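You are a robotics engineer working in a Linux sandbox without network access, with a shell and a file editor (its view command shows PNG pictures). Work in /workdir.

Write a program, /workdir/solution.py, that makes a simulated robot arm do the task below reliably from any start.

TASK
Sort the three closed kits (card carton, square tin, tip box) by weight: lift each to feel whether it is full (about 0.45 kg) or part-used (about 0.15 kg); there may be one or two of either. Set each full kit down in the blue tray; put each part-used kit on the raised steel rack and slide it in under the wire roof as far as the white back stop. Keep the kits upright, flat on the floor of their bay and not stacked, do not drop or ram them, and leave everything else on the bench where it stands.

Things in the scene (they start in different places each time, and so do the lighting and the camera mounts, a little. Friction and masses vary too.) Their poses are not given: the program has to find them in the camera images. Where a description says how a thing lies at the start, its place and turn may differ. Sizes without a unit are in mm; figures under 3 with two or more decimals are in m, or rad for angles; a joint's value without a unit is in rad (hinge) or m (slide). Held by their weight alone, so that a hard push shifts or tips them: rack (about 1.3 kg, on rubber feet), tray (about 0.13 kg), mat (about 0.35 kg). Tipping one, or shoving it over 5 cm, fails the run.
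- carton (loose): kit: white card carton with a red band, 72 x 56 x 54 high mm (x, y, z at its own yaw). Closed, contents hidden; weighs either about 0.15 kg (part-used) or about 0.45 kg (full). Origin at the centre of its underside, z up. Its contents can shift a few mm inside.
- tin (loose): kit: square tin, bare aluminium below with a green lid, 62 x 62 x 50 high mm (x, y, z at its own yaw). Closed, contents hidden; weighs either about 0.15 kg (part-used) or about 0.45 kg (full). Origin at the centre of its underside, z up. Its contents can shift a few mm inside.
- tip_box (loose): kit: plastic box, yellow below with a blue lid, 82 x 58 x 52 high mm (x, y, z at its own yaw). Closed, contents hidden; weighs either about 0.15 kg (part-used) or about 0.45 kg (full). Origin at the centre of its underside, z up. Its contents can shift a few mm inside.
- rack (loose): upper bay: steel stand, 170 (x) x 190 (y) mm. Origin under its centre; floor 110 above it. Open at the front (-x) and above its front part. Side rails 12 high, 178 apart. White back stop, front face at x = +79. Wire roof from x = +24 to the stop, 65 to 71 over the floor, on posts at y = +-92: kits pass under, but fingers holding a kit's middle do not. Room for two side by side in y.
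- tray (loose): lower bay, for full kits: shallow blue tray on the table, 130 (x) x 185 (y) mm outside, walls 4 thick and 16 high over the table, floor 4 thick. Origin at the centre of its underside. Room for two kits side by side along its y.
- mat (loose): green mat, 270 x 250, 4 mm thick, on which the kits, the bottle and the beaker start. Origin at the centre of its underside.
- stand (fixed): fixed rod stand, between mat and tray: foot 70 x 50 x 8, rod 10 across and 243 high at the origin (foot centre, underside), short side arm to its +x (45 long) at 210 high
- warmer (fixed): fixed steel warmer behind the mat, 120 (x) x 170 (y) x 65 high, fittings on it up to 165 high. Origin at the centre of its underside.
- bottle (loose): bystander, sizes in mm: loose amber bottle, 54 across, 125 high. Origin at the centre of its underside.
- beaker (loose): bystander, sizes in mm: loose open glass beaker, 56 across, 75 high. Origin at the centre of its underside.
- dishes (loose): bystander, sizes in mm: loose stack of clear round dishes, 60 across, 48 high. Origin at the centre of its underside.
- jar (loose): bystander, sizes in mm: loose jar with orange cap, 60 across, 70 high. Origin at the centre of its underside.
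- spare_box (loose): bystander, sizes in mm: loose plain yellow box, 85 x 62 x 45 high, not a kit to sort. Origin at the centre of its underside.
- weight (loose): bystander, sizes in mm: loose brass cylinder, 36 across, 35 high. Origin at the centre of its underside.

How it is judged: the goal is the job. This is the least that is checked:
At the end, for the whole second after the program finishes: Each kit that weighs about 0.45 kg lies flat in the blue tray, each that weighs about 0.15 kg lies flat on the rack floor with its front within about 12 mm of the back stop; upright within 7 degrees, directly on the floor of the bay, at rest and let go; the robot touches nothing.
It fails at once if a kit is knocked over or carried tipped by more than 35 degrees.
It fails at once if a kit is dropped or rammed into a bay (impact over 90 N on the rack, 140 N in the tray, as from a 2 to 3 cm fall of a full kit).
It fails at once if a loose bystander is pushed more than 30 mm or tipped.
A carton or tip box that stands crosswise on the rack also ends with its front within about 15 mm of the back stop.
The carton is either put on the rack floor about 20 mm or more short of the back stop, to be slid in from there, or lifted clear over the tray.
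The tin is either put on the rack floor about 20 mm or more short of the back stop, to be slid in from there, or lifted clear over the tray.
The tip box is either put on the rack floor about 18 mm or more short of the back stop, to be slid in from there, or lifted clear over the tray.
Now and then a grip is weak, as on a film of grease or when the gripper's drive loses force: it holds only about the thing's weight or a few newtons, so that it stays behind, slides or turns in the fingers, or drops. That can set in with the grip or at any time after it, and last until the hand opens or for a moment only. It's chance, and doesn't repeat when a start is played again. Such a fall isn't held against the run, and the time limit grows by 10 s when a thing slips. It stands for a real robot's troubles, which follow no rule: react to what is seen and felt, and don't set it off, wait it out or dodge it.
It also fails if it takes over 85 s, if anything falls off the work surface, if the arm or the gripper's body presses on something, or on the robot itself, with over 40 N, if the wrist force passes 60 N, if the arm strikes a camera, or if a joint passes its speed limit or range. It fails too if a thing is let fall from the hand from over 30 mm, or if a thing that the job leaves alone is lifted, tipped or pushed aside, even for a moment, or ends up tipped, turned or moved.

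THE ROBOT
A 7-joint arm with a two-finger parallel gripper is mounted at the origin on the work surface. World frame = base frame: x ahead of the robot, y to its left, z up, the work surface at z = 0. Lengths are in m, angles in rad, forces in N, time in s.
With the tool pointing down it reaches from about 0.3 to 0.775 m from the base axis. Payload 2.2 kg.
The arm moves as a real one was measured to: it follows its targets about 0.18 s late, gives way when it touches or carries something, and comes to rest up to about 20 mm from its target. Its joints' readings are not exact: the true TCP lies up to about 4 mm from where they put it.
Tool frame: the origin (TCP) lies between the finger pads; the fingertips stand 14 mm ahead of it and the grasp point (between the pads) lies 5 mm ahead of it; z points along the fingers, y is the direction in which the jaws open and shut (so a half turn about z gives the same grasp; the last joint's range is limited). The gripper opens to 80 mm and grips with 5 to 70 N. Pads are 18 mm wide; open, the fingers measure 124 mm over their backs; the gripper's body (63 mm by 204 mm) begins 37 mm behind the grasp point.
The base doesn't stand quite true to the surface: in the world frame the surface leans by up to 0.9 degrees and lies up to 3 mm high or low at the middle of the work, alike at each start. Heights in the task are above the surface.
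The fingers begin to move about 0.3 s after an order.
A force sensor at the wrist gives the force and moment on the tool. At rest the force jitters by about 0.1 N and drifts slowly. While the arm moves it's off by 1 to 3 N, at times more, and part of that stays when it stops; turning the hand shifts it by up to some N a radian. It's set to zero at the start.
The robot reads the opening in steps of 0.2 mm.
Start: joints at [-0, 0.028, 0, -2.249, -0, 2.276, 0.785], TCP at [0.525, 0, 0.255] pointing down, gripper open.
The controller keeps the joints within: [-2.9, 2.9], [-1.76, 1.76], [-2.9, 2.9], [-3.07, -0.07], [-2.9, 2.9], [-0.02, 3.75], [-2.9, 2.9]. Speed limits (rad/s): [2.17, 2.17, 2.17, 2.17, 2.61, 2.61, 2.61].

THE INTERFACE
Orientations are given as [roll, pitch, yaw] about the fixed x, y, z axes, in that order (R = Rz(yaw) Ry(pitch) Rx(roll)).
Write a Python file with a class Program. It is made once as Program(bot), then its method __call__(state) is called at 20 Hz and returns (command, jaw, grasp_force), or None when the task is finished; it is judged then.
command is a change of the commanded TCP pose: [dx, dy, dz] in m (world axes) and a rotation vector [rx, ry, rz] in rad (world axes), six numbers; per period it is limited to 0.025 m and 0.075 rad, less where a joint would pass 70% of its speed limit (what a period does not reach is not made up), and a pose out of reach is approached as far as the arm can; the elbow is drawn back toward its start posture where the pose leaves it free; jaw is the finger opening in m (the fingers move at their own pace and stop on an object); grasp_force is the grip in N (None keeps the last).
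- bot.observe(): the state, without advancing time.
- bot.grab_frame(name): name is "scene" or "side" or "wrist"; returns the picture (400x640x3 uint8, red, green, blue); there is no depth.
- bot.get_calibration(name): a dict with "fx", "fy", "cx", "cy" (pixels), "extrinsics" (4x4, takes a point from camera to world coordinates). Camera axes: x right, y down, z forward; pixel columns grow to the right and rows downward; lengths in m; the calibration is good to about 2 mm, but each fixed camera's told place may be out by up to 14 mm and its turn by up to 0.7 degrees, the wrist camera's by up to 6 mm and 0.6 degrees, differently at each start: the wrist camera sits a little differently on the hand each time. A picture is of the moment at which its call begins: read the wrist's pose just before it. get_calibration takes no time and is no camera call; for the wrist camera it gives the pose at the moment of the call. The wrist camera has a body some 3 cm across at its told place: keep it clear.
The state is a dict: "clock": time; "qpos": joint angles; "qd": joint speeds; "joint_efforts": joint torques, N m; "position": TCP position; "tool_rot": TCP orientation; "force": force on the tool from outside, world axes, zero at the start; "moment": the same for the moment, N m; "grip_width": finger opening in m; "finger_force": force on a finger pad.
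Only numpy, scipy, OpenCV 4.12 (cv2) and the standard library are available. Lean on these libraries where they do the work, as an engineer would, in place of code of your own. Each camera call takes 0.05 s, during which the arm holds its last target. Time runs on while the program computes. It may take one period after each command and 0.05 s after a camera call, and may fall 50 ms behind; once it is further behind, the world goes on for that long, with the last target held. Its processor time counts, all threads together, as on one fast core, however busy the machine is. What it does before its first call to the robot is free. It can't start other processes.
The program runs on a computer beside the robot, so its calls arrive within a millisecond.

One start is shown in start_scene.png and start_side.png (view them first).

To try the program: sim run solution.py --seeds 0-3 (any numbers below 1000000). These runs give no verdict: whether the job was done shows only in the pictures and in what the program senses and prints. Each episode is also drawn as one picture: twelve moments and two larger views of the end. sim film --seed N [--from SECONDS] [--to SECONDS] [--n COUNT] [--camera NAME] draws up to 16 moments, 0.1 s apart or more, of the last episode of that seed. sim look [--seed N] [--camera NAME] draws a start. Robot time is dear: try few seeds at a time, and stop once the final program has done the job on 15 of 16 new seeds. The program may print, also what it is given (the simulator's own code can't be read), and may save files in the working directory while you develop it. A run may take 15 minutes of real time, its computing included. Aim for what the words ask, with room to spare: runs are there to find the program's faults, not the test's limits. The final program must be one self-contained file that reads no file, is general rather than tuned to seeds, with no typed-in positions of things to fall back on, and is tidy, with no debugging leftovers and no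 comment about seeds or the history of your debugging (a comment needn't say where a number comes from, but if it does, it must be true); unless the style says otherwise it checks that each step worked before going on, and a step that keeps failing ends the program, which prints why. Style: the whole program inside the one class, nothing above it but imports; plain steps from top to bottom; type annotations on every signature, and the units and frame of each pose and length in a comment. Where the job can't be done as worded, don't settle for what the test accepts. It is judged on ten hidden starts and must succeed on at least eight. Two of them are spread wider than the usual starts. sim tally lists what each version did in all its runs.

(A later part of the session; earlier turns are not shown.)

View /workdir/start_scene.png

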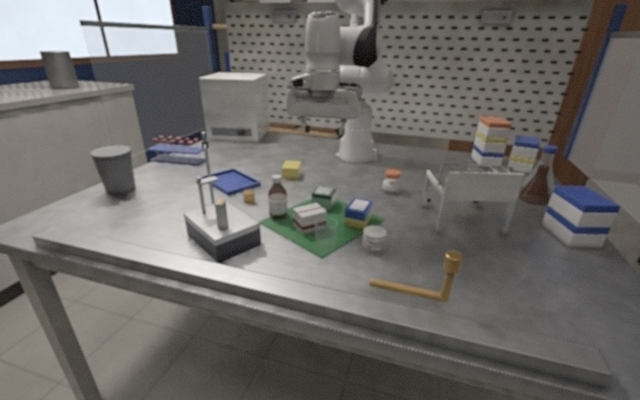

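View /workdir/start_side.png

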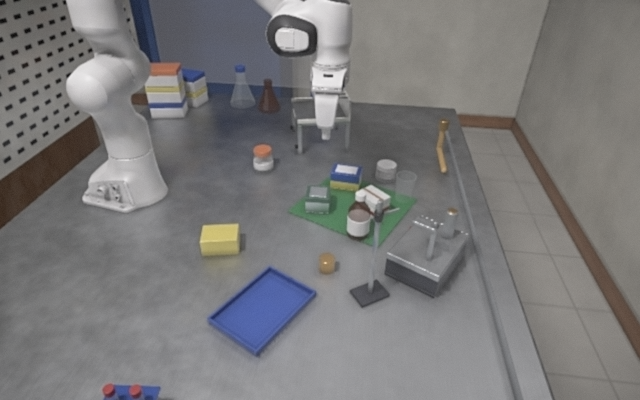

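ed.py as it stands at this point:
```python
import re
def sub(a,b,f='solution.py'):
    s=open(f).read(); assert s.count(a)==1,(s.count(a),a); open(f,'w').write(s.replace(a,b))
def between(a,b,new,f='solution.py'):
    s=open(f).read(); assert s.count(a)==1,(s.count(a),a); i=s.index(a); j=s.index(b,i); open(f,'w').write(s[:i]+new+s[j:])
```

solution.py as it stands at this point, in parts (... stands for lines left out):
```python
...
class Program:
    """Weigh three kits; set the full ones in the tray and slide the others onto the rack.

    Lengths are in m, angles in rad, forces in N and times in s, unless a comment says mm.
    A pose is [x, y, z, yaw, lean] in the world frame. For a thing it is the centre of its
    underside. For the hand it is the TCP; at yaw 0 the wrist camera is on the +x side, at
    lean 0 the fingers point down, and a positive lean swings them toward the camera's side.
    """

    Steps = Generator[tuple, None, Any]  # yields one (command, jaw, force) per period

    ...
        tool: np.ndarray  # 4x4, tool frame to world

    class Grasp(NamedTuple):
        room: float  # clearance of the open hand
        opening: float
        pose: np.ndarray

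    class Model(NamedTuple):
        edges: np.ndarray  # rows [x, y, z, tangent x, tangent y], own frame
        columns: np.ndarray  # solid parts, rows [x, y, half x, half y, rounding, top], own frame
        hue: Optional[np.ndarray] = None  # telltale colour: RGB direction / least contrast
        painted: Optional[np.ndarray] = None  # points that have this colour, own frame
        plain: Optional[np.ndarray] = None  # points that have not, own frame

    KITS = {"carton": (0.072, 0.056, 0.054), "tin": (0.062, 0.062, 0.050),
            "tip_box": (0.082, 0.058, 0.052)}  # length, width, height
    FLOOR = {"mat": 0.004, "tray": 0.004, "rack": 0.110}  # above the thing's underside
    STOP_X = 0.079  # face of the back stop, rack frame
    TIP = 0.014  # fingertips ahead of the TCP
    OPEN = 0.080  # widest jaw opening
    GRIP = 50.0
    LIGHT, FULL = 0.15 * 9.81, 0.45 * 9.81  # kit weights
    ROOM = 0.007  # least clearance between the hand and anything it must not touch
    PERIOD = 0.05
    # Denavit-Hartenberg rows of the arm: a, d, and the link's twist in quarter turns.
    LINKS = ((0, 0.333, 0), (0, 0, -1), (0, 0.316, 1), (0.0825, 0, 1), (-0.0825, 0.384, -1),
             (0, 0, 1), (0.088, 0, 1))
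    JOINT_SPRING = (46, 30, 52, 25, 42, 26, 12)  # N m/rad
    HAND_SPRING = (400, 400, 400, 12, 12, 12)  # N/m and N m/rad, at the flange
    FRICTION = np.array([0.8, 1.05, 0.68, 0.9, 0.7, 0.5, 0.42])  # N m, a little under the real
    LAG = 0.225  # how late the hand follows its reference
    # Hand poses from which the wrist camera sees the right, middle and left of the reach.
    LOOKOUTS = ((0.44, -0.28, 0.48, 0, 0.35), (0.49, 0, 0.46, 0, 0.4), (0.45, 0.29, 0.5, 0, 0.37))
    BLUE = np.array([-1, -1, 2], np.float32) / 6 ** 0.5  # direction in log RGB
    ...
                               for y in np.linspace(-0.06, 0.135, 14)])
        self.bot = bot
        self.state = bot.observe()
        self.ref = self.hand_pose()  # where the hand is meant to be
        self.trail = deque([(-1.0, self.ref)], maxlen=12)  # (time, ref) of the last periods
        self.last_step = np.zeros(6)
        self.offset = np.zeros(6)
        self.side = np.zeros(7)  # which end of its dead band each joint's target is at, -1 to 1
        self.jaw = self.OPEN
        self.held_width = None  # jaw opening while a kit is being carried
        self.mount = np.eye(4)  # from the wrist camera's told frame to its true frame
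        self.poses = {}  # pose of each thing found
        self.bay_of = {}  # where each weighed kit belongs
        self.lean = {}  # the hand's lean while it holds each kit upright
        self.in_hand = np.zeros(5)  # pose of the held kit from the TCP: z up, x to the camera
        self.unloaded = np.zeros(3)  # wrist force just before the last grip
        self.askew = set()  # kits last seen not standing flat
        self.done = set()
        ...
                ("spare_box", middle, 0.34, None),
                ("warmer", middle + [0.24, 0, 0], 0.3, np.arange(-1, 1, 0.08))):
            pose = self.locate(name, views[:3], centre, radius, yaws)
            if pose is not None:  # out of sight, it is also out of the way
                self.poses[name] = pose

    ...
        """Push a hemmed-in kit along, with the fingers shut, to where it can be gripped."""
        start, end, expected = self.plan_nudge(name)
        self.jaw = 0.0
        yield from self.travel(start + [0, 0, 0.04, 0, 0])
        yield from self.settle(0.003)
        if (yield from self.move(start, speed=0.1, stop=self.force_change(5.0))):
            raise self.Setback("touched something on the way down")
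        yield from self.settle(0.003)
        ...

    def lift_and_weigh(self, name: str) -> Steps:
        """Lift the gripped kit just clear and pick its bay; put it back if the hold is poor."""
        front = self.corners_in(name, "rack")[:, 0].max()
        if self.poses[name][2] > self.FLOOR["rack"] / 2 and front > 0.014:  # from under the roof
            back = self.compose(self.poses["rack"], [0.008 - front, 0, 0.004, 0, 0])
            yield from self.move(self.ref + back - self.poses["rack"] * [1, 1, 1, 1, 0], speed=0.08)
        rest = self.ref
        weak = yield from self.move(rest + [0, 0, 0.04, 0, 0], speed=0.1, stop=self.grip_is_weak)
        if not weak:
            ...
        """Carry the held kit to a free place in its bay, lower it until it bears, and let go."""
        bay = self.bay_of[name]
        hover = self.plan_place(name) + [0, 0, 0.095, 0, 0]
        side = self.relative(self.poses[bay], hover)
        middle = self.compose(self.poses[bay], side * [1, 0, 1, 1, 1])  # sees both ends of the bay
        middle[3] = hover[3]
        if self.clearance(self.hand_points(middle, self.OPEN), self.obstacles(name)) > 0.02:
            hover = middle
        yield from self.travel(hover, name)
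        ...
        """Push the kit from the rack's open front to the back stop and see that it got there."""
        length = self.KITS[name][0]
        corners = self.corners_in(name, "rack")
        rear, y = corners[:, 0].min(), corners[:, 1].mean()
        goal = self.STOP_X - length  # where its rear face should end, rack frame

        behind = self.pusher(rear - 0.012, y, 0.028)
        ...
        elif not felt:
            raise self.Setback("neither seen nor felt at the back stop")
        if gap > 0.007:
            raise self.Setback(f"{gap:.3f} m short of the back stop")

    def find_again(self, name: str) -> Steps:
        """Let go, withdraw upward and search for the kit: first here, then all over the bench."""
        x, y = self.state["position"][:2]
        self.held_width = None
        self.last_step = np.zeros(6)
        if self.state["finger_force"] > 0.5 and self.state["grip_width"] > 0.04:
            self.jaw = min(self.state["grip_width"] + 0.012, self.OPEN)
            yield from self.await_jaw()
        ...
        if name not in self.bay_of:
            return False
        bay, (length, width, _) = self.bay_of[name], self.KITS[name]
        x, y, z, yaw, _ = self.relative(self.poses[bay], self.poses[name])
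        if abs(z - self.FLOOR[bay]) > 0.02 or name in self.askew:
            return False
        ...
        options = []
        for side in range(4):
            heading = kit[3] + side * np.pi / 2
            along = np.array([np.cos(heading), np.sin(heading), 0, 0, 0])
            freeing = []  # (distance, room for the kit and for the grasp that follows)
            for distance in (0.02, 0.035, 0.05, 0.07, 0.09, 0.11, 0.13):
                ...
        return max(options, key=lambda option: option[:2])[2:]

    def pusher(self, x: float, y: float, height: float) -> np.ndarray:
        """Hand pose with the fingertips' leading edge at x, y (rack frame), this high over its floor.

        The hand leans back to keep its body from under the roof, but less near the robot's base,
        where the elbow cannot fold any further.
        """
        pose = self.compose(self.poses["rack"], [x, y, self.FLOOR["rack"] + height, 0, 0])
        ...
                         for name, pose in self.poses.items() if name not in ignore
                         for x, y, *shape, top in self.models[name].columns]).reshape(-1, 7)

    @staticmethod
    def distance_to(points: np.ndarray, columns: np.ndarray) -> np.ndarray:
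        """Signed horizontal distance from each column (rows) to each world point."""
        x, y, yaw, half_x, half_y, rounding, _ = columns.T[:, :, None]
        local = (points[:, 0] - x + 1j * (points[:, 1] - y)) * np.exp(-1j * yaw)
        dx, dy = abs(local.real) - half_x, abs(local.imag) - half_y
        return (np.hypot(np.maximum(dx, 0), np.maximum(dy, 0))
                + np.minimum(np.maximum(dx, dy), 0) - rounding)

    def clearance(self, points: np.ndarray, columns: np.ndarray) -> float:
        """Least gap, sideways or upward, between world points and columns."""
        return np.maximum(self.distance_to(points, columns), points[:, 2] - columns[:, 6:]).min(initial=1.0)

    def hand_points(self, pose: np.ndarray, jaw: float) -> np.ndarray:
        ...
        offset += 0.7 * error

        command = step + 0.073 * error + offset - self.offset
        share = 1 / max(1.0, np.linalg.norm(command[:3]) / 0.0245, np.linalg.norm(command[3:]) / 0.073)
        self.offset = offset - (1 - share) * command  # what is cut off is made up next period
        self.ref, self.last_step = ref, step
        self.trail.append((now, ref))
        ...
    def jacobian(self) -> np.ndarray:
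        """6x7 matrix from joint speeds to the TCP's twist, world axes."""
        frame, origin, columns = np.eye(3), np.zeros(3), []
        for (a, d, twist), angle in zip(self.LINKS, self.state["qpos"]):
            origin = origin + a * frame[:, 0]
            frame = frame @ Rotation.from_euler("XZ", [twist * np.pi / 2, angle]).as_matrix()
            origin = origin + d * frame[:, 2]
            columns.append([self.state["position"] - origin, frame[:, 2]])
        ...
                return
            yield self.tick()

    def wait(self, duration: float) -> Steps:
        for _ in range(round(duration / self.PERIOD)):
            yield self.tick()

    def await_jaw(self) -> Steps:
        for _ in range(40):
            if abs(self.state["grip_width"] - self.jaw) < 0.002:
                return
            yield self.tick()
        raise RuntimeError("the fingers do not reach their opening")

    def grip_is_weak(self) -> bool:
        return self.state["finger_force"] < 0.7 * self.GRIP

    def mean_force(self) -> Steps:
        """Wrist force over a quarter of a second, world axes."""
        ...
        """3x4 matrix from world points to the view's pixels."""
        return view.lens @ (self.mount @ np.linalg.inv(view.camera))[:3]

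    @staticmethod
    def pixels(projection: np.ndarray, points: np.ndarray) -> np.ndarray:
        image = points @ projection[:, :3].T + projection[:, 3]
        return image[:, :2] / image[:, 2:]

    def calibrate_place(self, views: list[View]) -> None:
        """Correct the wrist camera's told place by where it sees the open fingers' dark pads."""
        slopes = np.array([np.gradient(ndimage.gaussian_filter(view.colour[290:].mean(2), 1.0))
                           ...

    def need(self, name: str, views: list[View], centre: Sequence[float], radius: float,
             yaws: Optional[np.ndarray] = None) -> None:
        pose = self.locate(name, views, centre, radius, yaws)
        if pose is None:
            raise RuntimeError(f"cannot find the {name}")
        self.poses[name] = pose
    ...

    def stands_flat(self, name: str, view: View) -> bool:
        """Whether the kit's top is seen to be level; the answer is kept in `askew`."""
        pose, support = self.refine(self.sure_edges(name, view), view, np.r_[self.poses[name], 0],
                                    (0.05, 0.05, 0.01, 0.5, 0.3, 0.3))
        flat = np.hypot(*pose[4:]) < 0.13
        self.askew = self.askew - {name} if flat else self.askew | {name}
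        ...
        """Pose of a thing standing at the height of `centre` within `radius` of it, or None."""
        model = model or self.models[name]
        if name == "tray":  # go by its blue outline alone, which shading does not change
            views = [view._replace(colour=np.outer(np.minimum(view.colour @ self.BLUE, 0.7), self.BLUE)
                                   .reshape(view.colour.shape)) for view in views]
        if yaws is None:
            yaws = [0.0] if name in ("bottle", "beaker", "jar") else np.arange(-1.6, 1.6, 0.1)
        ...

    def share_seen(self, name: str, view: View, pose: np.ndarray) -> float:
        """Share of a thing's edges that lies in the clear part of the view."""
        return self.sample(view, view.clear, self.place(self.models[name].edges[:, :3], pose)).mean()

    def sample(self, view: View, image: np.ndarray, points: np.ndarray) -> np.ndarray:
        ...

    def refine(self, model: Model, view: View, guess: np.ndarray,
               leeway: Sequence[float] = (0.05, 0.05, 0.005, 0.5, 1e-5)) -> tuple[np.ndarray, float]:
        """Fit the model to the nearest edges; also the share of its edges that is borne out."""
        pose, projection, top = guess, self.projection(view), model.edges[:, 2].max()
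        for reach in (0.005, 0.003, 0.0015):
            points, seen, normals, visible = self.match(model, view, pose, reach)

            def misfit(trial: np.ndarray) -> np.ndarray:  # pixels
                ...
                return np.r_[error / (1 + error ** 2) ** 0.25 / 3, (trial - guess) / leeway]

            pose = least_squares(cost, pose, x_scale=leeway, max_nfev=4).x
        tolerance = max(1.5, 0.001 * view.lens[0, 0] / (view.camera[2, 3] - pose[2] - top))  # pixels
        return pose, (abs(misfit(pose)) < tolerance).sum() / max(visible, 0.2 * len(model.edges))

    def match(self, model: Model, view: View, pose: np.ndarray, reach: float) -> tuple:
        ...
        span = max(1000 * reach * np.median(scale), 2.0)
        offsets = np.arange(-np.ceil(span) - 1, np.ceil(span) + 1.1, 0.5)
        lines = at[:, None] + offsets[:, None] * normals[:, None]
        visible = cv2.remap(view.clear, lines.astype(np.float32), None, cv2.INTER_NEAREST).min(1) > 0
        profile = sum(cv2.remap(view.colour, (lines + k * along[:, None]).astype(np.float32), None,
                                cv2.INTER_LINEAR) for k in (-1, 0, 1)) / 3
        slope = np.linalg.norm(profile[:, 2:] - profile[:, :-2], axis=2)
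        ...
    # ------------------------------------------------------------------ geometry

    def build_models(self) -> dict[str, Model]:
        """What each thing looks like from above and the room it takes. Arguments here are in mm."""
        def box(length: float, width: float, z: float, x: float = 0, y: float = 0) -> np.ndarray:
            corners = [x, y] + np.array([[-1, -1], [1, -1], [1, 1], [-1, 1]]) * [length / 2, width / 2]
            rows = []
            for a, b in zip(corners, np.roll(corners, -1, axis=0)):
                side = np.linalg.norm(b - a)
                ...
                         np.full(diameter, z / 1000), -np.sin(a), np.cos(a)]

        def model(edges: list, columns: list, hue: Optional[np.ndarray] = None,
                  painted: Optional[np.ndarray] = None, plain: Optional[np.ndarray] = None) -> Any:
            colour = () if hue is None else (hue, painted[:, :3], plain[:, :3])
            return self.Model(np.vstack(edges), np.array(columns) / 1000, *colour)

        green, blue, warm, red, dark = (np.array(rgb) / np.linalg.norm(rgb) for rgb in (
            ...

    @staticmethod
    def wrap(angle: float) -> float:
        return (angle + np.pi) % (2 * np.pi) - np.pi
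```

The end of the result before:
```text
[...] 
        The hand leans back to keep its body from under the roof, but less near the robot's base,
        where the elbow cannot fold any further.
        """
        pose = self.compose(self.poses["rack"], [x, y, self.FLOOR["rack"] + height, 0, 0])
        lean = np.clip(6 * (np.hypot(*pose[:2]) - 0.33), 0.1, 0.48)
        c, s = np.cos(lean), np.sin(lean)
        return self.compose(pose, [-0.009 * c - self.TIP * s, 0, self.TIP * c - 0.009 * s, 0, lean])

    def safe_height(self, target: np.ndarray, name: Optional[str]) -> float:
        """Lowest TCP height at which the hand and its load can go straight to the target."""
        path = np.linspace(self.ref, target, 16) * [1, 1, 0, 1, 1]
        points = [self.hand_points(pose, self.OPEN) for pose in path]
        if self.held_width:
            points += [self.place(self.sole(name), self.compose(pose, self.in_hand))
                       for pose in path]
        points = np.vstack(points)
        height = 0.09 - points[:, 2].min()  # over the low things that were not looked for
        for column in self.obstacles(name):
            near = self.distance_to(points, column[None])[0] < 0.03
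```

```bash
cd /workdir && cat > e8.py <<'E'
from ed import *
sub('''    Lengths are in m, angles in rad, forces in N and times in s, unless a comment says mm.
''','''    Lengths are in m, angles in rad, forces in N and times in s, unless a comment says otherwise.
''')
sub('''the camera's side.
    """''','''the camera's side.
    A list added to a pose is in world axes; one given to `compose` is in that pose's own frame.
    """''')
sub('''        opening: float
        pose: np.ndarray
''','''        opening: float  # of the jaws, m
        pose: np.ndarray  # of the hand, world frame
''')
sub("# clearance of the open hand","# clearance of the open hand, m")
sub("# length, width, height","# length, width, height, m")
sub("# above the thing's underside","# m above the thing's underside")
sub("# face of the back stop, rack frame","# face of the back stop, m, rack frame")
sub("# fingertips ahead of the TCP","# fingertips ahead of the TCP, m, tool frame")
sub("# widest jaw opening","# widest jaw opening, m")
sub("GRIP = 50.0\n","GRIP = 50.0  # N\n")
sub("# kit weights","# kit weights, N")
sub("anything it must not touch","anything it must not touch, m")
sub("PERIOD = 0.05\n","PERIOD = 0.05  # s\n")
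sub("rows of the arm: a, d, and","rows of the arm: a and d in m, and")
sub("# N m, a little under the real","# fed forward per joint, N m")
sub("# how late the hand follows its reference","# how late the hand follows its reference, s")
sub("# Hand poses from which the wrist camera sees the right, middle and left of the reach.","# Hand poses (world frame) from which the wrist camera sees the bench's right, middle and left.")
sub('''        self.last_step = np.zeros(6)
        self.offset = np.zeros(6)
''','''        self.last_step = np.zeros(6)  # of ref: shift and rotation vector, world axes
        self.offset = np.zeros(6)  # of the command, to lead ref: likewise
''')
sub("# where the hand is meant to be","# where the hand is meant to be, world frame")
sub("# pose of each thing found","# pose of each thing found, world frame")
sub("# wrist force just before the last grip","# wrist force just before the last grip, world axes")
sub('''  # out of sight, it is also out of the way''','''  # these are low or far off: not seeing one is no reason to stop''')
sub('''        yield from self.travel(start + [0, 0, 0.04, 0, 0])
''','''        yield from self.travel(start + [0, 0, 0.04, 0, 0])
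        yield from self.await_jaw()
''')
between('''        if self.poses[name][2] > self.FLOOR["rack"] / 2''','''        rest = self.ref''','''        if self.poses[name][2] > self.FLOOR["rack"] / 2 and front > 0.014:  # under the rack's roof
            out = (0.008 - front) * self.toward(self.poses["rack"][3])
            yield from self.move(self.ref + out + [0, 0, 0.004, 0, 0], speed=0.08)
''')
sub('''        front = self.corners_in(name, "rack")[:, 0].max()
''','''        front = self.corners_in(name, "rack")[:, 0].max()  # rack frame
''')
between('''        side = self.relative(self.poses[bay], hover)''','''        if self.clearance(self.hand_points(middle''','''        aside = self.relative(self.poses[bay], hover)[1]  # bay frame
        middle = hover - aside * self.toward(self.poses[bay][3] + np.pi / 2)  # sees both halves
''')
sub("along = np.array([np.cos(heading), np.sin(heading), 0, 0, 0])","along = self.toward(heading)")
sub('''    @staticmethod
    def attitude(''','''    @staticmethod
    def toward(yaw: float) -> np.ndarray:
        """Change of pose for going 1 m, level, in the direction of a world yaw."""
        return np.array([np.cos(yaw), np.sin(yaw), 0, 0, 0])

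    @staticmethod
    def attitude(''')
sub('''        rear, y = corners[:, 0].min(), corners[:, 1].mean()
''','''        rear, y = corners[:, 0].min(), corners[:, 1].mean()  # rack frame
''')
sub('''            raise self.Setback(f"{gap:.3f} m short of the back stop")
''','''            raise self.Setback(f"{gap:.3f} m short of the back stop")
        print(f"{name}: {gap:.3f} m from the back stop")
''')
sub('''        x, y, z, yaw, _ = self.relative(self.poses[bay], self.poses[name])''','''        x, _, z, yaw, _ = self.relative(self.poses[bay], self.poses[name])  # bay frame''')
sub('''"""Hand pose with the fingertips' leading edge at x, y (rack frame), this high over its floor.
''','''"""Hand pose with the fingertips' leading edge at x, y and this height over the rack floor.
''')
sub('''        The hand leans back to keep its body from under the roof, but less near the robot's base,
        where the elbow cannot fold any further.''','''        x and y are in the rack's frame. The hand leans back to keep its body off the roof, but
        less near the robot's base, where the elbow cannot fold any further.''')
sub('''        return np.maximum(self.distance_to(points, columns), points[:, 2] - columns[:, 6:]).min(initial=1.0)''','''        gaps = np.maximum(self.distance_to(points, columns), points[:, 2] - columns[:, 6:])
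        return gaps.min(initial=1.0)''')
sub('''        share = 1 / max(1.0, np.linalg.norm(command[:3]) / 0.0245, np.linalg.norm(command[3:]) / 0.073)''','''        share = 1 / max(1.0, np.linalg.norm(command[:3]) / 0.0245,
                        np.linalg.norm(command[3:]) / 0.073)''')
sub('''for (a, d, twist), angle''','''for (a, d, quarters), angle''')
sub('''[twist * np.pi / 2, angle]''','''[quarters * np.pi / 2, angle]''')
sub('''            views = [view._replace(colour=np.outer(np.minimum(view.colour @ self.BLUE, 0.7), self.BLUE)
                                   .reshape(view.colour.shape)) for view in views]''','''            blueness = [np.minimum(view.colour @ self.BLUE, 0.7) for view in views]
            views = [view._replace(colour=np.outer(blue, self.BLUE).reshape(view.colour.shape))
                     for view, blue in zip(views, blueness)]''')
sub('''        return self.sample(view, view.clear, self.place(self.models[name].edges[:, :3], pose)).mean()''','''        points = self.place(self.models[name].edges[:, :3], pose)
        return self.sample(view, view.clear, points).mean()''')
sub('''        """Fit the model to the nearest edges; also the share of its edges that is borne out."""''','''        """Fit the model to the nearest edges; also the share of its edges that is borne out.

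        `leeway` is how far each entry of the guessed pose is expected to be out.
        """''')
sub('''        tolerance = max(1.5, 0.001 * view.lens[0, 0] / (view.camera[2, 3] - pose[2] - top))  # pixels
''','''        depth = view.camera[2, 3] - pose[2] - top
        tolerance = max(1.5, 0.001 * view.lens[0, 0] / depth)  # pixels
''')
sub('''        visible = cv2.remap(view.clear, lines.astype(np.float32), None, cv2.INTER_NEAREST).min(1) > 0
''','''        clear = cv2.remap(view.clear, lines.astype(np.float32), None, cv2.INTER_NEAREST)
        visible = clear.min(1) > 0
''')
sub('''"""What each thing looks like from above and the room it takes. Arguments here are in mm."""''','''"""Each thing's look from above and the room it takes; sizes in mm, in its own frame."""''')
sub('''            corners = [x, y] + np.array([[-1, -1], [1, -1], [1, 1], [-1, 1]]) * [length / 2, width / 2]
''','''            corners = [x, y] + np.array([[-1, -1], [1, -1], [1, 1], [-1, 1]]) / 2 * [length, width]
''')
sub('''            return self.Model(np.vstack''','''            return self.Model(np.vstack''')
sub('''plain: Optional[np.ndarray] = None) -> Any:''','''plain: Optional[np.ndarray] = None
                  ) -> "Program.Model":''')
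sub('''    def wait(self, duration: float) -> Steps:
''','''    def wait(self, duration: float) -> Steps:
        """Hold the target."""
''')
sub('''    def await_jaw(self) -> Steps:
''','''    def await_jaw(self) -> Steps:
        """Hold the target until the fingers are at the opening asked for."""
''')
sub('''    def grip_is_weak(self) -> bool:
''','''    def grip_is_weak(self) -> bool:
        """Whether the pads press much less than was asked for."""
''')
sub('''        image = points @ projection''','''        """Column and row at which world points appear."""
        image = points @ projection''')
sub('''        pose = self.locate(name, views, centre, radius, yaws)
''','''        """Find a thing that the job cannot go on without."""
        pose = self.locate(name, views, centre, radius, yaws)
''')
sub('''        return (angle + np.pi)''','''        """The same angle between -pi and pi."""
        return (angle + np.pi)''')
sub('''        pose, support = self.refine(self.sure_edges(name, view), view, np.r_[self.poses[name], 0],
                                    (0.05''','''        pose, _ = self.refine(self.sure_edges(name, view), view, np.r_[self.poses[name], 0],
                              (0.05''')
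E
python3 e8.py; awk 'length>100{print FNR": "$0}' solution.py; python3 -m pyflakes solution.py 2>&1 | head; sed -n '525,$p' solution.py | head -420
```

```text
965:                leeway: Sequence[float] = (0.05, 0.05, 0.005, 0.5, 1e-5)) -> tuple[np.ndarray, float]:
975:                 return ((self.pixels(projection, self.place(points, trial)) - seen) * normals).sum(1)
        return height

    def obstacles(self, *ignore: Optional[str]) -> np.ndarray:
        """Upright columns, rows [x, y, yaw, half x, half y, rounding, top], world frame."""
        return np.array([[*self.compose(pose, [x, y, 0, 0, 0])[:2], pose[3], *shape, pose[2] + top]
                         for name, pose in self.poses.items() if name not in ignore
                         for x, y, *shape, top in self.models[name].columns]).reshape(-1, 7)

    @staticmethod
    def distance_to(points: np.ndarray, columns: np.ndarray) -> np.ndarray:
        """Signed horizontal distance from each column (rows) to each world point."""
        x, y, yaw, half_x, half_y, rounding, _ = columns.T[:, :, None]
        local = (points[:, 0] - x + 1j * (points[:, 1] - y)) * np.exp(-1j * yaw)
        dx, dy = abs(local.real) - half_x, abs(local.imag) - half_y
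        return (np.hypot(np.maximum(dx, 0), np.maximum(dy, 0))
                + np.minimum(np.maximum(dx, dy), 0) - rounding)

    def clearance(self, points: np.ndarray, columns: np.ndarray) -> float:
        """Least gap, sideways or upward, between world points and columns."""
        gaps = np.maximum(self.distance_to(points, columns), points[:, 2] - columns[:, 6:])
        return gaps.min(initial=1.0)

    def hand_points(self, pose: np.ndarray, jaw: float) -> np.ndarray:
        """World points on the undersides of the hand and the wrist."""
        fingers = [[x, side * (jaw / 2 + y), z] for x in (-0.011, 0.011) for side in (-1, 1)
                   for y, z in ((0, -self.TIP), (0.016, -self.TIP), (0.022, 0.005))]
        hand = self.place(np.vstack([fingers, self.body]), pose)
        # The wrist's axis is square to the hand and to the forearm, which flattens with reach.
        reach = np.hypot(*pose[:2])
        forearm = np.r_[pose[:2] / reach, -np.tan(min(1.05, 2.6 - 2.5 * reach))]
        up = -self.attitude(pose).as_matrix()[:, 2]
        axis = np.cross(up, forearm) / np.linalg.norm(np.cross(up, forearm))
        return np.vstack([hand, pose[:3] + self.wrist @ [np.cross(axis, up), axis, up]])

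    def sole(self, name: str) -> np.ndarray:
        """Points on a kit's underside, own frame."""
        length, width, _ = self.KITS[name]
        return self.grid(-length / 2, length / 2, -width / 2, width / 2, 0.0)

    def corners_in(self, name: str, bay: str) -> np.ndarray:
        """The kit's four corners [x, y] in the bay's frame."""
        half = np.array([[1, 1, 0], [1, -1, 0], [-1, 1, 0], [-1, -1, 0]]) * self.KITS[name] / 2
        return self.place(half, self.relative(self.poses[bay], self.poses[name]))[:, :2]

    def reachable_yaw(self, yaw: float, at: np.ndarray) -> Optional[float]:
        """The same yaw within the last joint's range at that place, or None."""
        bearing = np.arctan2(at[1], at[0])
        turn = self.wrap(yaw - bearing - 0.785)  # from the middle of the joint's range
        return bearing + 0.785 + turn if abs(turn) < 2.78 else None

    # ------------------------------------------------------------------ motion

    def tick(self, ref: Optional[np.ndarray] = None) -> tuple:
        """One period's command: advance to `ref` and work off the arm's standing error."""
        ref = self.ref if ref is None else ref
        if self.held_width and self.state["grip_width"] < self.held_width - 0.008:
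            raise self.Setback("slipped out of the fingers")
        now = self.state["clock"]
        due = np.array([np.interp(now - self.LAG, *zip(*((t, pose[i]) for t, pose in self.trail)))
                        for i in range(5)])
        actual = Rotation.from_euler("xyz", self.state["tool_rot"])
        error = np.r_[due[:3] - self.state["position"],
                      (self.attitude(due) * actual.inv()).as_rotvec()]
        recent = self.twist(due, ref)
        for part, slow in ((slice(0, 3), 0.017), (slice(3, 6), 0.07)):
            # At speed, the error along the path is only lag and must not be added up.
            error[part] -= (recent[part] * (error[part] @ recent[part])
                            / (recent[part] @ recent[part] + slow ** 2))
        step = self.twist(self.ref, ref)

        # A joint sticks until its spring outpulls its friction: wind it up the way it should go.
        jacobian = self.jacobian()
        flange = jacobian.copy()
        flange[:3] += np.cross(jacobian[3:].T, actual.apply([0, 0, -0.1])).T
        stiffness = flange.T @ np.diag(self.HAND_SPRING) @ flange + np.diag(self.JOINT_SPRING)
        wanted = np.linalg.pinv(jacobian) @ (step + 0.09 * error)
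        self.side = np.clip(self.side + wanted / 0.0024, -1, 1)
        offset = jacobian @ np.linalg.solve(stiffness, self.FRICTION * self.side)
        offset += 0.8 * step + 2.7 * (step - self.last_step)  # lead for damping and inertia
        offset += 0.7 * error

        command = step + 0.073 * error + offset - self.offset
        share = 1 / max(1.0, np.linalg.norm(command[:3]) / 0.0245,
                        np.linalg.norm(command[3:]) / 0.073)
        self.offset = offset - (1 - share) * command  # what is cut off is made up next period
        self.ref, self.last_step = ref, step
        self.trail.append((now, ref))
        return share * command, self.jaw, self.GRIP

    def twist(self, start: np.ndarray, end: np.ndarray) -> np.ndarray:
        """Shift and rotation vector, world axes, from one hand pose to another."""
        turn = self.attitude(end) * self.attitude(start).inv()
        return np.r_[end[:3] - start[:3], turn.as_rotvec()]

    def jacobian(self) -> np.ndarray:
        """6x7 matrix from joint speeds to the TCP's twist, world axes."""
        frame, origin, columns = np.eye(3), np.zeros(3), []
        for (a, d, quarters), angle in zip(self.LINKS, self.state["qpos"]):
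            origin = origin + a * frame[:, 0]
            frame = frame @ Rotation.from_euler("XZ", [quarters * np.pi / 2, angle]).as_matrix()
            origin = origin + d * frame[:, 2]
            columns.append([self.state["position"] - origin, frame[:, 2]])
        levers, axes = np.swapaxes(columns, 0, 1)
        return np.hstack([np.cross(axes, levers), axes]).T

    def move(self, target: Sequence[float], speed: float = 0.44,
             stop: Optional[Callable[[], bool]] = None) -> Steps:
        """Go straight to a hand pose at this peak speed; True if `stop` ended it early."""
        start, change = self.ref, np.asarray(target) - self.ref
        distance, angle = np.linalg.norm(change[:3]), np.linalg.norm(change[3:])
        duration = max(1.5 * distance / speed, np.sqrt(6 * distance / 2.2), 1.5 * angle / 1.3, 0.1)
        for u in np.linspace(0, 1, int(np.ceil(duration / self.PERIOD)) + 1)[1:]:
            yield self.tick(start + change * u * u * (3 - 2 * u))
            if stop and stop():
                yield from self.halt()
                return True
        return False

    def creep(self, travel: Sequence[float], speed: float, stop: Callable[[], bool]) -> Steps:
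        """Go slowly by at most `travel` (world axes); True if `stop` ended it."""
        count = int(np.linalg.norm(travel) / speed / self.PERIOD) + 1
        step = np.r_[travel, 0, 0] / count
        for i in range(count + 4):
            yield self.tick(self.ref + step * (i < count))
            if stop():
                yield from self.halt()
                return True
        return False

    def halt(self) -> Steps:
        """Take the target back to where the hand is now."""
        here = np.r_[self.state["position"], self.ref[3:]]
        self.offset += self.twist(here, self.ref)
        self.ref, self.last_step = here, np.zeros(6)
        self.trail = deque([(-1.0, here)], maxlen=self.trail.maxlen)
        yield self.tick()

    def travel(self, target: np.ndarray, name: Optional[str] = None) -> Steps:
        """Go up, across and down to a hand pose, clear of everything but the named kit."""
        height = self.safe_height(target, name)
        if self.ref[2] < height:
            yield from self.move(np.r_[self.ref[:2], height, self.ref[3:]])
        yield from self.move(np.r_[target[:2], max(height, target[2]), target[3:]])
        if target[2] < height:
            yield from self.move(target, speed=0.3)

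    def settle(self, tolerance: float) -> Steps:
        """Hold the target until the hand is within the tolerance of it, for at most 1 s."""
        yield from self.wait(0.15)
        for _ in range(17):
            error = self.hand_pose() - self.ref
            if np.linalg.norm(error[:3]) < tolerance and abs(self.wrap(error[3])) < 0.02:
                return
            yield self.tick()

    def wait(self, duration: float) -> Steps:
        """Hold the target."""
        for _ in range(round(duration / self.PERIOD)):
            yield self.tick()

    def await_jaw(self) -> Steps:
        """Hold the target until the fingers are at the opening asked for."""
        for _ in range(40):
            if abs(self.state["grip_width"] - self.jaw) < 0.002:
                return
            yield self.tick()
        raise RuntimeError("the fingers do not reach their opening")

    def grip_is_weak(self) -> bool:
        """Whether the pads press much less than was asked for."""
        return self.state["finger_force"] < 0.7 * self.GRIP

    def mean_force(self) -> Steps:
        """Wrist force over a quarter of a second, world axes."""
        samples = []
        for _ in range(5):
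            yield self.tick()
            samples.append(self.state["force"])
        return np.mean(samples, axis=0)

    def force_change(self, limit: float, travel: Optional[np.ndarray] = None) -> Callable[[], bool]:
        """Test for the wrist force changing by `limit` from now (against `travel`, if given)."""
        before = np.array(self.state["force"])
        if travel is None:
            return lambda: np.linalg.norm(self.state["force"] - before) > limit
        return lambda: (before - self.state["force"]) @ travel > limit * np.linalg.norm(travel)

    def hand_pose(self) -> np.ndarray:
        """The hand's measured pose."""
        axes = Rotation.from_euler("xyz", self.state["tool_rot"]).as_matrix()
        return np.r_[self.state["position"], np.arctan2(axes[1, 0], axes[0, 0]),
                     np.arcsin(axes[2, 0])]

    # ------------------------------------------------------------------ vision

    def snap(self) -> View:
        """Take a wrist picture."""
        state = self.bot.observe()
        told = self.bot.get_calibration("wrist")
        picture = self.bot.grab_frame("wrist").astype(np.float32)
        colour = cv2.log(cv2.GaussianBlur(picture, (0, 0), 0.8) + 12)
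        colour = cv2.transform(colour, 2.5 * np.eye(3) - 0.5)
        clear = np.zeros(picture.shape[:2], np.float32)
        clear[3:-3, 3:-3] = 1
        inner = int(1700 * state["grip_width"])  # pixels from the middle to each finger
        clear[305:, :295 - inner] = clear[305:, 295 + inner:] = 0
        lens = np.array([[told["fx"], 0, told["cx"]], [0, told["fy"], told["cy"]], [0, 0, 1]])
        tool = np.eye(4)
        tool[:3, :3] = Rotation.from_euler("xyz", state["tool_rot"]).as_matrix()
        tool[:3, 3] = state["position"]
        return self.View(colour, clear, lens, np.array(told["extrinsics"]), tool)

    def projection(self, view: View) -> np.ndarray:
        """3x4 matrix from world points to the view's pixels."""
        return view.lens @ (self.mount @ np.linalg.inv(view.camera))[:3]

    @staticmethod
    def pixels(projection: np.ndarray, points: np.ndarray) -> np.ndarray:
        """Column and row at which world points appear."""
        image = points @ projection[:, :3].T + projection[:, 3]
        return image[:, :2] / image[:, 2:]

    def calibrate_place(self, views: list[View]) -> None:
        """Correct the wrist camera's told place by where it sees the open fingers' dark pads."""
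        slopes = np.array([np.gradient(ndimage.gaussian_filter(view.colour[290:].mean(2), 1.0))
                           for view in views])
        down, across = np.sort(slopes, axis=0)[1:-1].mean(0)  # edges common to all the views
        leading = ndimage.uniform_filter1d(-down, 25, axis=1)[:70]
        inner = ndimage.uniform_filter1d(across, 15, axis=0)[38:108]
        corners = []
        for side, columns in ((1, np.arange(100, 170)), (-1, np.arange(415, 485))):
            # A pad is an L: its inner edge, and its leading edge above and outside of that.
            score = leading[:, columns - 30 * side] + side * inner[:, columns]
            row, column = np.unravel_index(score.argmax(), score.shape)
            corners.append((columns[column], 290 + row))
        (left, top_left), (right, top_right) = corners
        seen = np.array([left, right, (top_left + top_right) / 2])  # pixels
        half = self.state["grip_width"] / 2
        # The pads' inner faces and their leading edge, tool frame.
        marks = np.array([[-0.006, -half, 0.013], [-0.006, half, 0.013], [0.009, 0, 0.008]])

        def error(shift: np.ndarray) -> np.ndarray:  # pixels
            self.mount[:3, 3] = shift
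            at = self.pixels(self.projection(views[0]) @ views[0].tool, marks)
            return np.array([at[0, 0], at[1, 0], at[2, 1]]) - seen

        self.mount[:3, 3] = least_squares(error, np.zeros(3), x_scale=0.001).x
        if abs(top_left - top_right) > 8 or np.linalg.norm(self.mount[:3, 3]) > 0.011:
            print("fingers not seen clearly: keeping the told camera place")
            self.mount = np.eye(4)

    def calibrate_turn(self, views: list[View]) -> None:
        """Turn the wrist camera about the TCP until its views agree on the things found so far."""
        sightings = []
        for (i, name), view in product(enumerate(self.poses), views):
            pose, edges = self.poses[name], self.models[name].edges
            if self.share_seen(name, view, pose) > 0.6:
                model = self.sure_edges(name, view) if name in self.KITS else None
                pose = self.locate(name, [view], pose[:3], 0.05, pose[3:4], model)
                if pose is not None:
                    points = edges[::len(edges) // 12, :3]
                    seen = self.pixels(self.projection(view), self.place(points, pose))
                    sightings.append((i, view, points, seen))
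        to_tool = np.linalg.inv(views[0].tool) @ views[0].camera
        from_tool = self.mount @ np.linalg.inv(to_tool)

        def error(x: np.ndarray) -> np.ndarray:  # pixels; x is a rotation vector, then the poses
            turn = np.eye(4)
            turn[:3, :3] = Rotation.from_rotvec(x[:3]).as_matrix()
            self.mount = from_tool @ turn @ to_tool
            poses = x[3:].reshape(-1, 5) * [1, 1, 1, 1, 0]
            return np.concatenate([100 * x[:3], x[3:] - start[3:]] + [
                (self.pixels(self.projection(view), self.place(points, poses[i])) - seen).ravel()
                for i, view, points, seen in sightings])

        start = np.concatenate([np.zeros(3), *self.poses.values()])
        best = least_squares(error, start, x_scale=0.001, loss="soft_l1", f_scale=2, max_nfev=8).x
        error(best)
        self.poses = dict(zip(self.poses, best[3:].reshape(-1, 5)))

    def need(self, name: str, views: list[View], centre: Sequence[float], radius: float,
             yaws: Optional[np.ndarray] = None) -> None:
        """Find a thing that the job cannot go on without."""
        pose = self.locate(name, views, centre, radius, yaws)
        if pose is None:
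            raise RuntimeError(f"cannot find the {name}")
        self.poses[name] = pose

    def sight_kit(self, name: str, view: View, radius: float = 0.03,
                  model: Optional[Model] = None) -> bool:
        """Update a kit's pose from a close view; False if it is not within `radius` of the old."""
        old = self.poses[name]
        pose = self.locate(name, [view], old[:3], radius, old[3] + np.arange(-6, 7) * 0.1,
                           model or self.sure_edges(name, view))
        if pose is not None:
            self.poses[name] = pose
        return pose is not None

    def sight_bay(self, bay: str, view: View) -> None:
        """Update the pose of a bay and of the kits done in it, if the close view shows it."""
        old = self.poses[bay]
        pose = self.locate(bay, [view], old[:3], 0.02, old[3] + np.arange(-2, 3) * 0.025,
                           self.models[bay]._replace(hue=None))  # kits may cover its colour
        if pose is not None:
            self.poses[bay] = pose
            for name in self.done:
                if self.bay_of[name] == bay:
                    self.poses[name] = self.compose(pose, self.relative(old, self.poses[name]))

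    def hold_is_good(self, name: str, view: View) -> bool:
        """Whether the grip is firm and the kit is seen to sit in the fingers as it was gripped."""
        model, hand = self.models[name], self.hand_pose()
        if not self.lean[name]:  # the lower edge of its front is in view too
            front = model.edges[model.edges[:, 0] == model.edges[:, 0].max()]
            model = model._replace(edges=np.vstack([model.edges, front * [1, 1, 0, 1, 1]]))
        guess = np.r_[self.compose(hand, self.in_hand)[:4], hand[4] - self.lean[name]]
        pose, support = self.refine(model, view, guess, (0.005, 0.003, 0.005, 0.02, 0.03))
        return (support > 0.7 and np.linalg.norm((pose - guess)[:3]) < 0.009
                and abs(pose[4] - guess[4]) < 0.13 and not self.grip_is_weak())

    def stands_flat(self, name: str, view: View) -> bool:
        """Whether the kit's top is seen to be level; the answer is kept in `askew`."""
        pose, _ = self.refine(self.sure_edges(name, view), view, np.r_[self.poses[name], 0],
                              (0.05, 0.05, 0.01, 0.5, 0.3, 0.3))
        flat = np.hypot(*pose[4:]) < 0.13
        self.askew = self.askew - {name} if flat else self.askew | {name}
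        return flat

    def sure_edges(self, name: str, view: View) -> Model:
        """A kit's model without the faint edges between its top and the sides that are in view."""
        model = self.models[name]
        camera = self.relative(self.poses[name], np.r_[view.camera[:3, 3], 0, 0])[:2]
        at = model.edges[:, :2]
        on_rim = np.isclose(2 * abs(at), self.KITS[name][:2])
        return model._replace(edges=model.edges[~(on_rim & ((camera - at) * at > 0)).any(1)])

    def without_load(self, name: str, view: View) -> View:
        """The view with the part that the held kit hides marked as not clear."""
        sole = self.sole(name) * [1.15, 1.15, 1]
        points = np.vstack([sole - [0, 0, 0.003], sole + [0, 0, self.KITS[name][2]]])
        at = self.pixels(self.projection(view),
                         self.place(points, self.compose(self.hand_pose(), self.in_hand)))
        hull = cv2.convexHull(at.astype(np.int32))
        return view._replace(clear=cv2.fillConvexPoly(view.clear.copy(), hull, 0))

    def locate(self, name: str, views: list[View], centre: Sequence[float], radius: float,
               yaws: Optional[np.ndarray] = None,
               model: Optional[Model] = None) -> Optional[np.ndarray]:
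        """Pose of a thing standing at the height of `centre` within `radius` of it, or None."""
        model = model or self.models[name]
        if name == "tray":  # go by its blue outline alone, which shading does not change
            blueness = [np.minimum(view.colour @ self.BLUE, 0.7) for view in views]
            views = [view._replace(colour=np.outer(blue, self.BLUE).reshape(view.colour.shape))
                     for view, blue in zip(views, blueness)]
        if yaws is None:
            yaws = [0.0] if name in ("bottle", "beaker", "jar") else np.arange(-1.6, 1.6, 0.1)
        for pose in self.search(model, views, np.asarray(centre), radius, yaws):
            if name not in self.poses and self.clearance(pose[None], self.obstacles()) < 0.02:
                continue  # something else stands there
            if model.hue is not None and self.paint(model, views, pose) < 1:
                continue
            shares = [self.share_seen(name, view, pose) for view in views]
            view = next(view for view, share in zip(views, shares) if share >= 0.8 * max(shares))
            pose, support = self.refine(model, view, pose)
            if support > 0.5:
                return pose
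        return None

    def share_seen(self, name: str, view: View, pose: np.ndarray) -> float:
        """Share of a thing's edges that lies in the clear part of the view."""
        points = self.place(self.models[name].edges[:, :3], pose)
        return self.sample(view, view.clear, points).mean()

    def sample(self, view: View, image: np.ndarray, points: np.ndarray) -> np.ndarray:
        """Values of one of the view's images where world points appear; 0 outside it."""
        at = self.pixels(self.projection(view), points)[None].astype(np.float32)
        return cv2.remap(image, at, None, cv2.INTER_NEAREST)[0]

    def search(self, model: Model, views: list[View], centre: np.ndarray, radius: float,
               yaws: Sequence[float]) -> list[np.ndarray]:
        """The few poses at which the model's edges best line up with the pictures' edges."""
        cell = 0.001 if radius < 0.05 else 0.002  # a close look must resolve the roof's wires
        extent = np.hypot(*model.edges[:, :2].T).max()
        size = fft.next_fast_len(int(2 * (radius + extent) / cell) + 4)
        corner = centre - [size // 2 * cell, size // 2 * cell, 0]
        layers = [(model.edges[model.edges[:, 2] == z],
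                   fft.fft2(self.edge_map(views, corner + [0, 0, z], cell, size)))
                  for z in np.unique(model.edges[:, 2])]
        scores = []
        for yaw in yaws:
            spectrum = 0
            for edges, seen in layers:
                spots = (edges[:, 0] + 1j * edges[:, 1]) * np.exp(1j * yaw) / cell
                tangents = (edges[:, 3] + 1j * edges[:, 4]) * np.exp(1j * yaw)
                template = np.zeros((size, size), np.complex64)
                cells = np.rint([spots.real, spots.imag]).astype(int)
                np.add.at(template, tuple(cells), -tangents ** 2)
                spectrum = spectrum + seen * fft.fft2(template).conj()
            scores.append(fft.ifft2(spectrum).real / len(model.edges))
        best = np.max(scores, axis=0)
        offset = (np.arange(size) - size // 2) * cell
        best[np.hypot(offset[:, None], offset) > radius] = 0
        peaks = np.argwhere((best == ndimage.maximum_filter(best, 11)) & (best > 0.1))
        peaks = sorted(peaks, key=lambda peak: -best[tuple(peak)])[:40]
        return [np.r_[corner + [i * cell, j * cell, 0],
                      yaws[np.argmax([score[i, j] for score in scores])], 0] for i, j in peaks]

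    def edge_map(self, views: list[View], corner: np.ndarray, cell: float, size: int) -> np.ndarray:
        """Edges on a level world plane, as strength * exp(2i * angle of the normal).

        Entry [i, j] lies at corner + [i, j, 0] * cell.
        """
        total, count = np.zeros((size, size), np.complex64), np.zeros((size, size), np.float32)
        plane = np.c_[[0, cell, 0, 0], [cell, 0, 0, 0], [*corner, 1]]
        for view in views:
            warp = (self.projection(view) @ plane, (size, size), None,
                    cv2.INTER_LINEAR | cv2.WARP_INVERSE_MAP)
            flat = cv2.warpPerspective(view.colour, *warp, cv2.BORDER_REPLICATE)
            clear = cv2.warpPerspective(view.clear, *warp)
            gx, gy = cv2.Sobel(flat, -1, 0, 1, scale=0.125), cv2.Sobel(flat, -1, 1, 0, scale=0.125)
```

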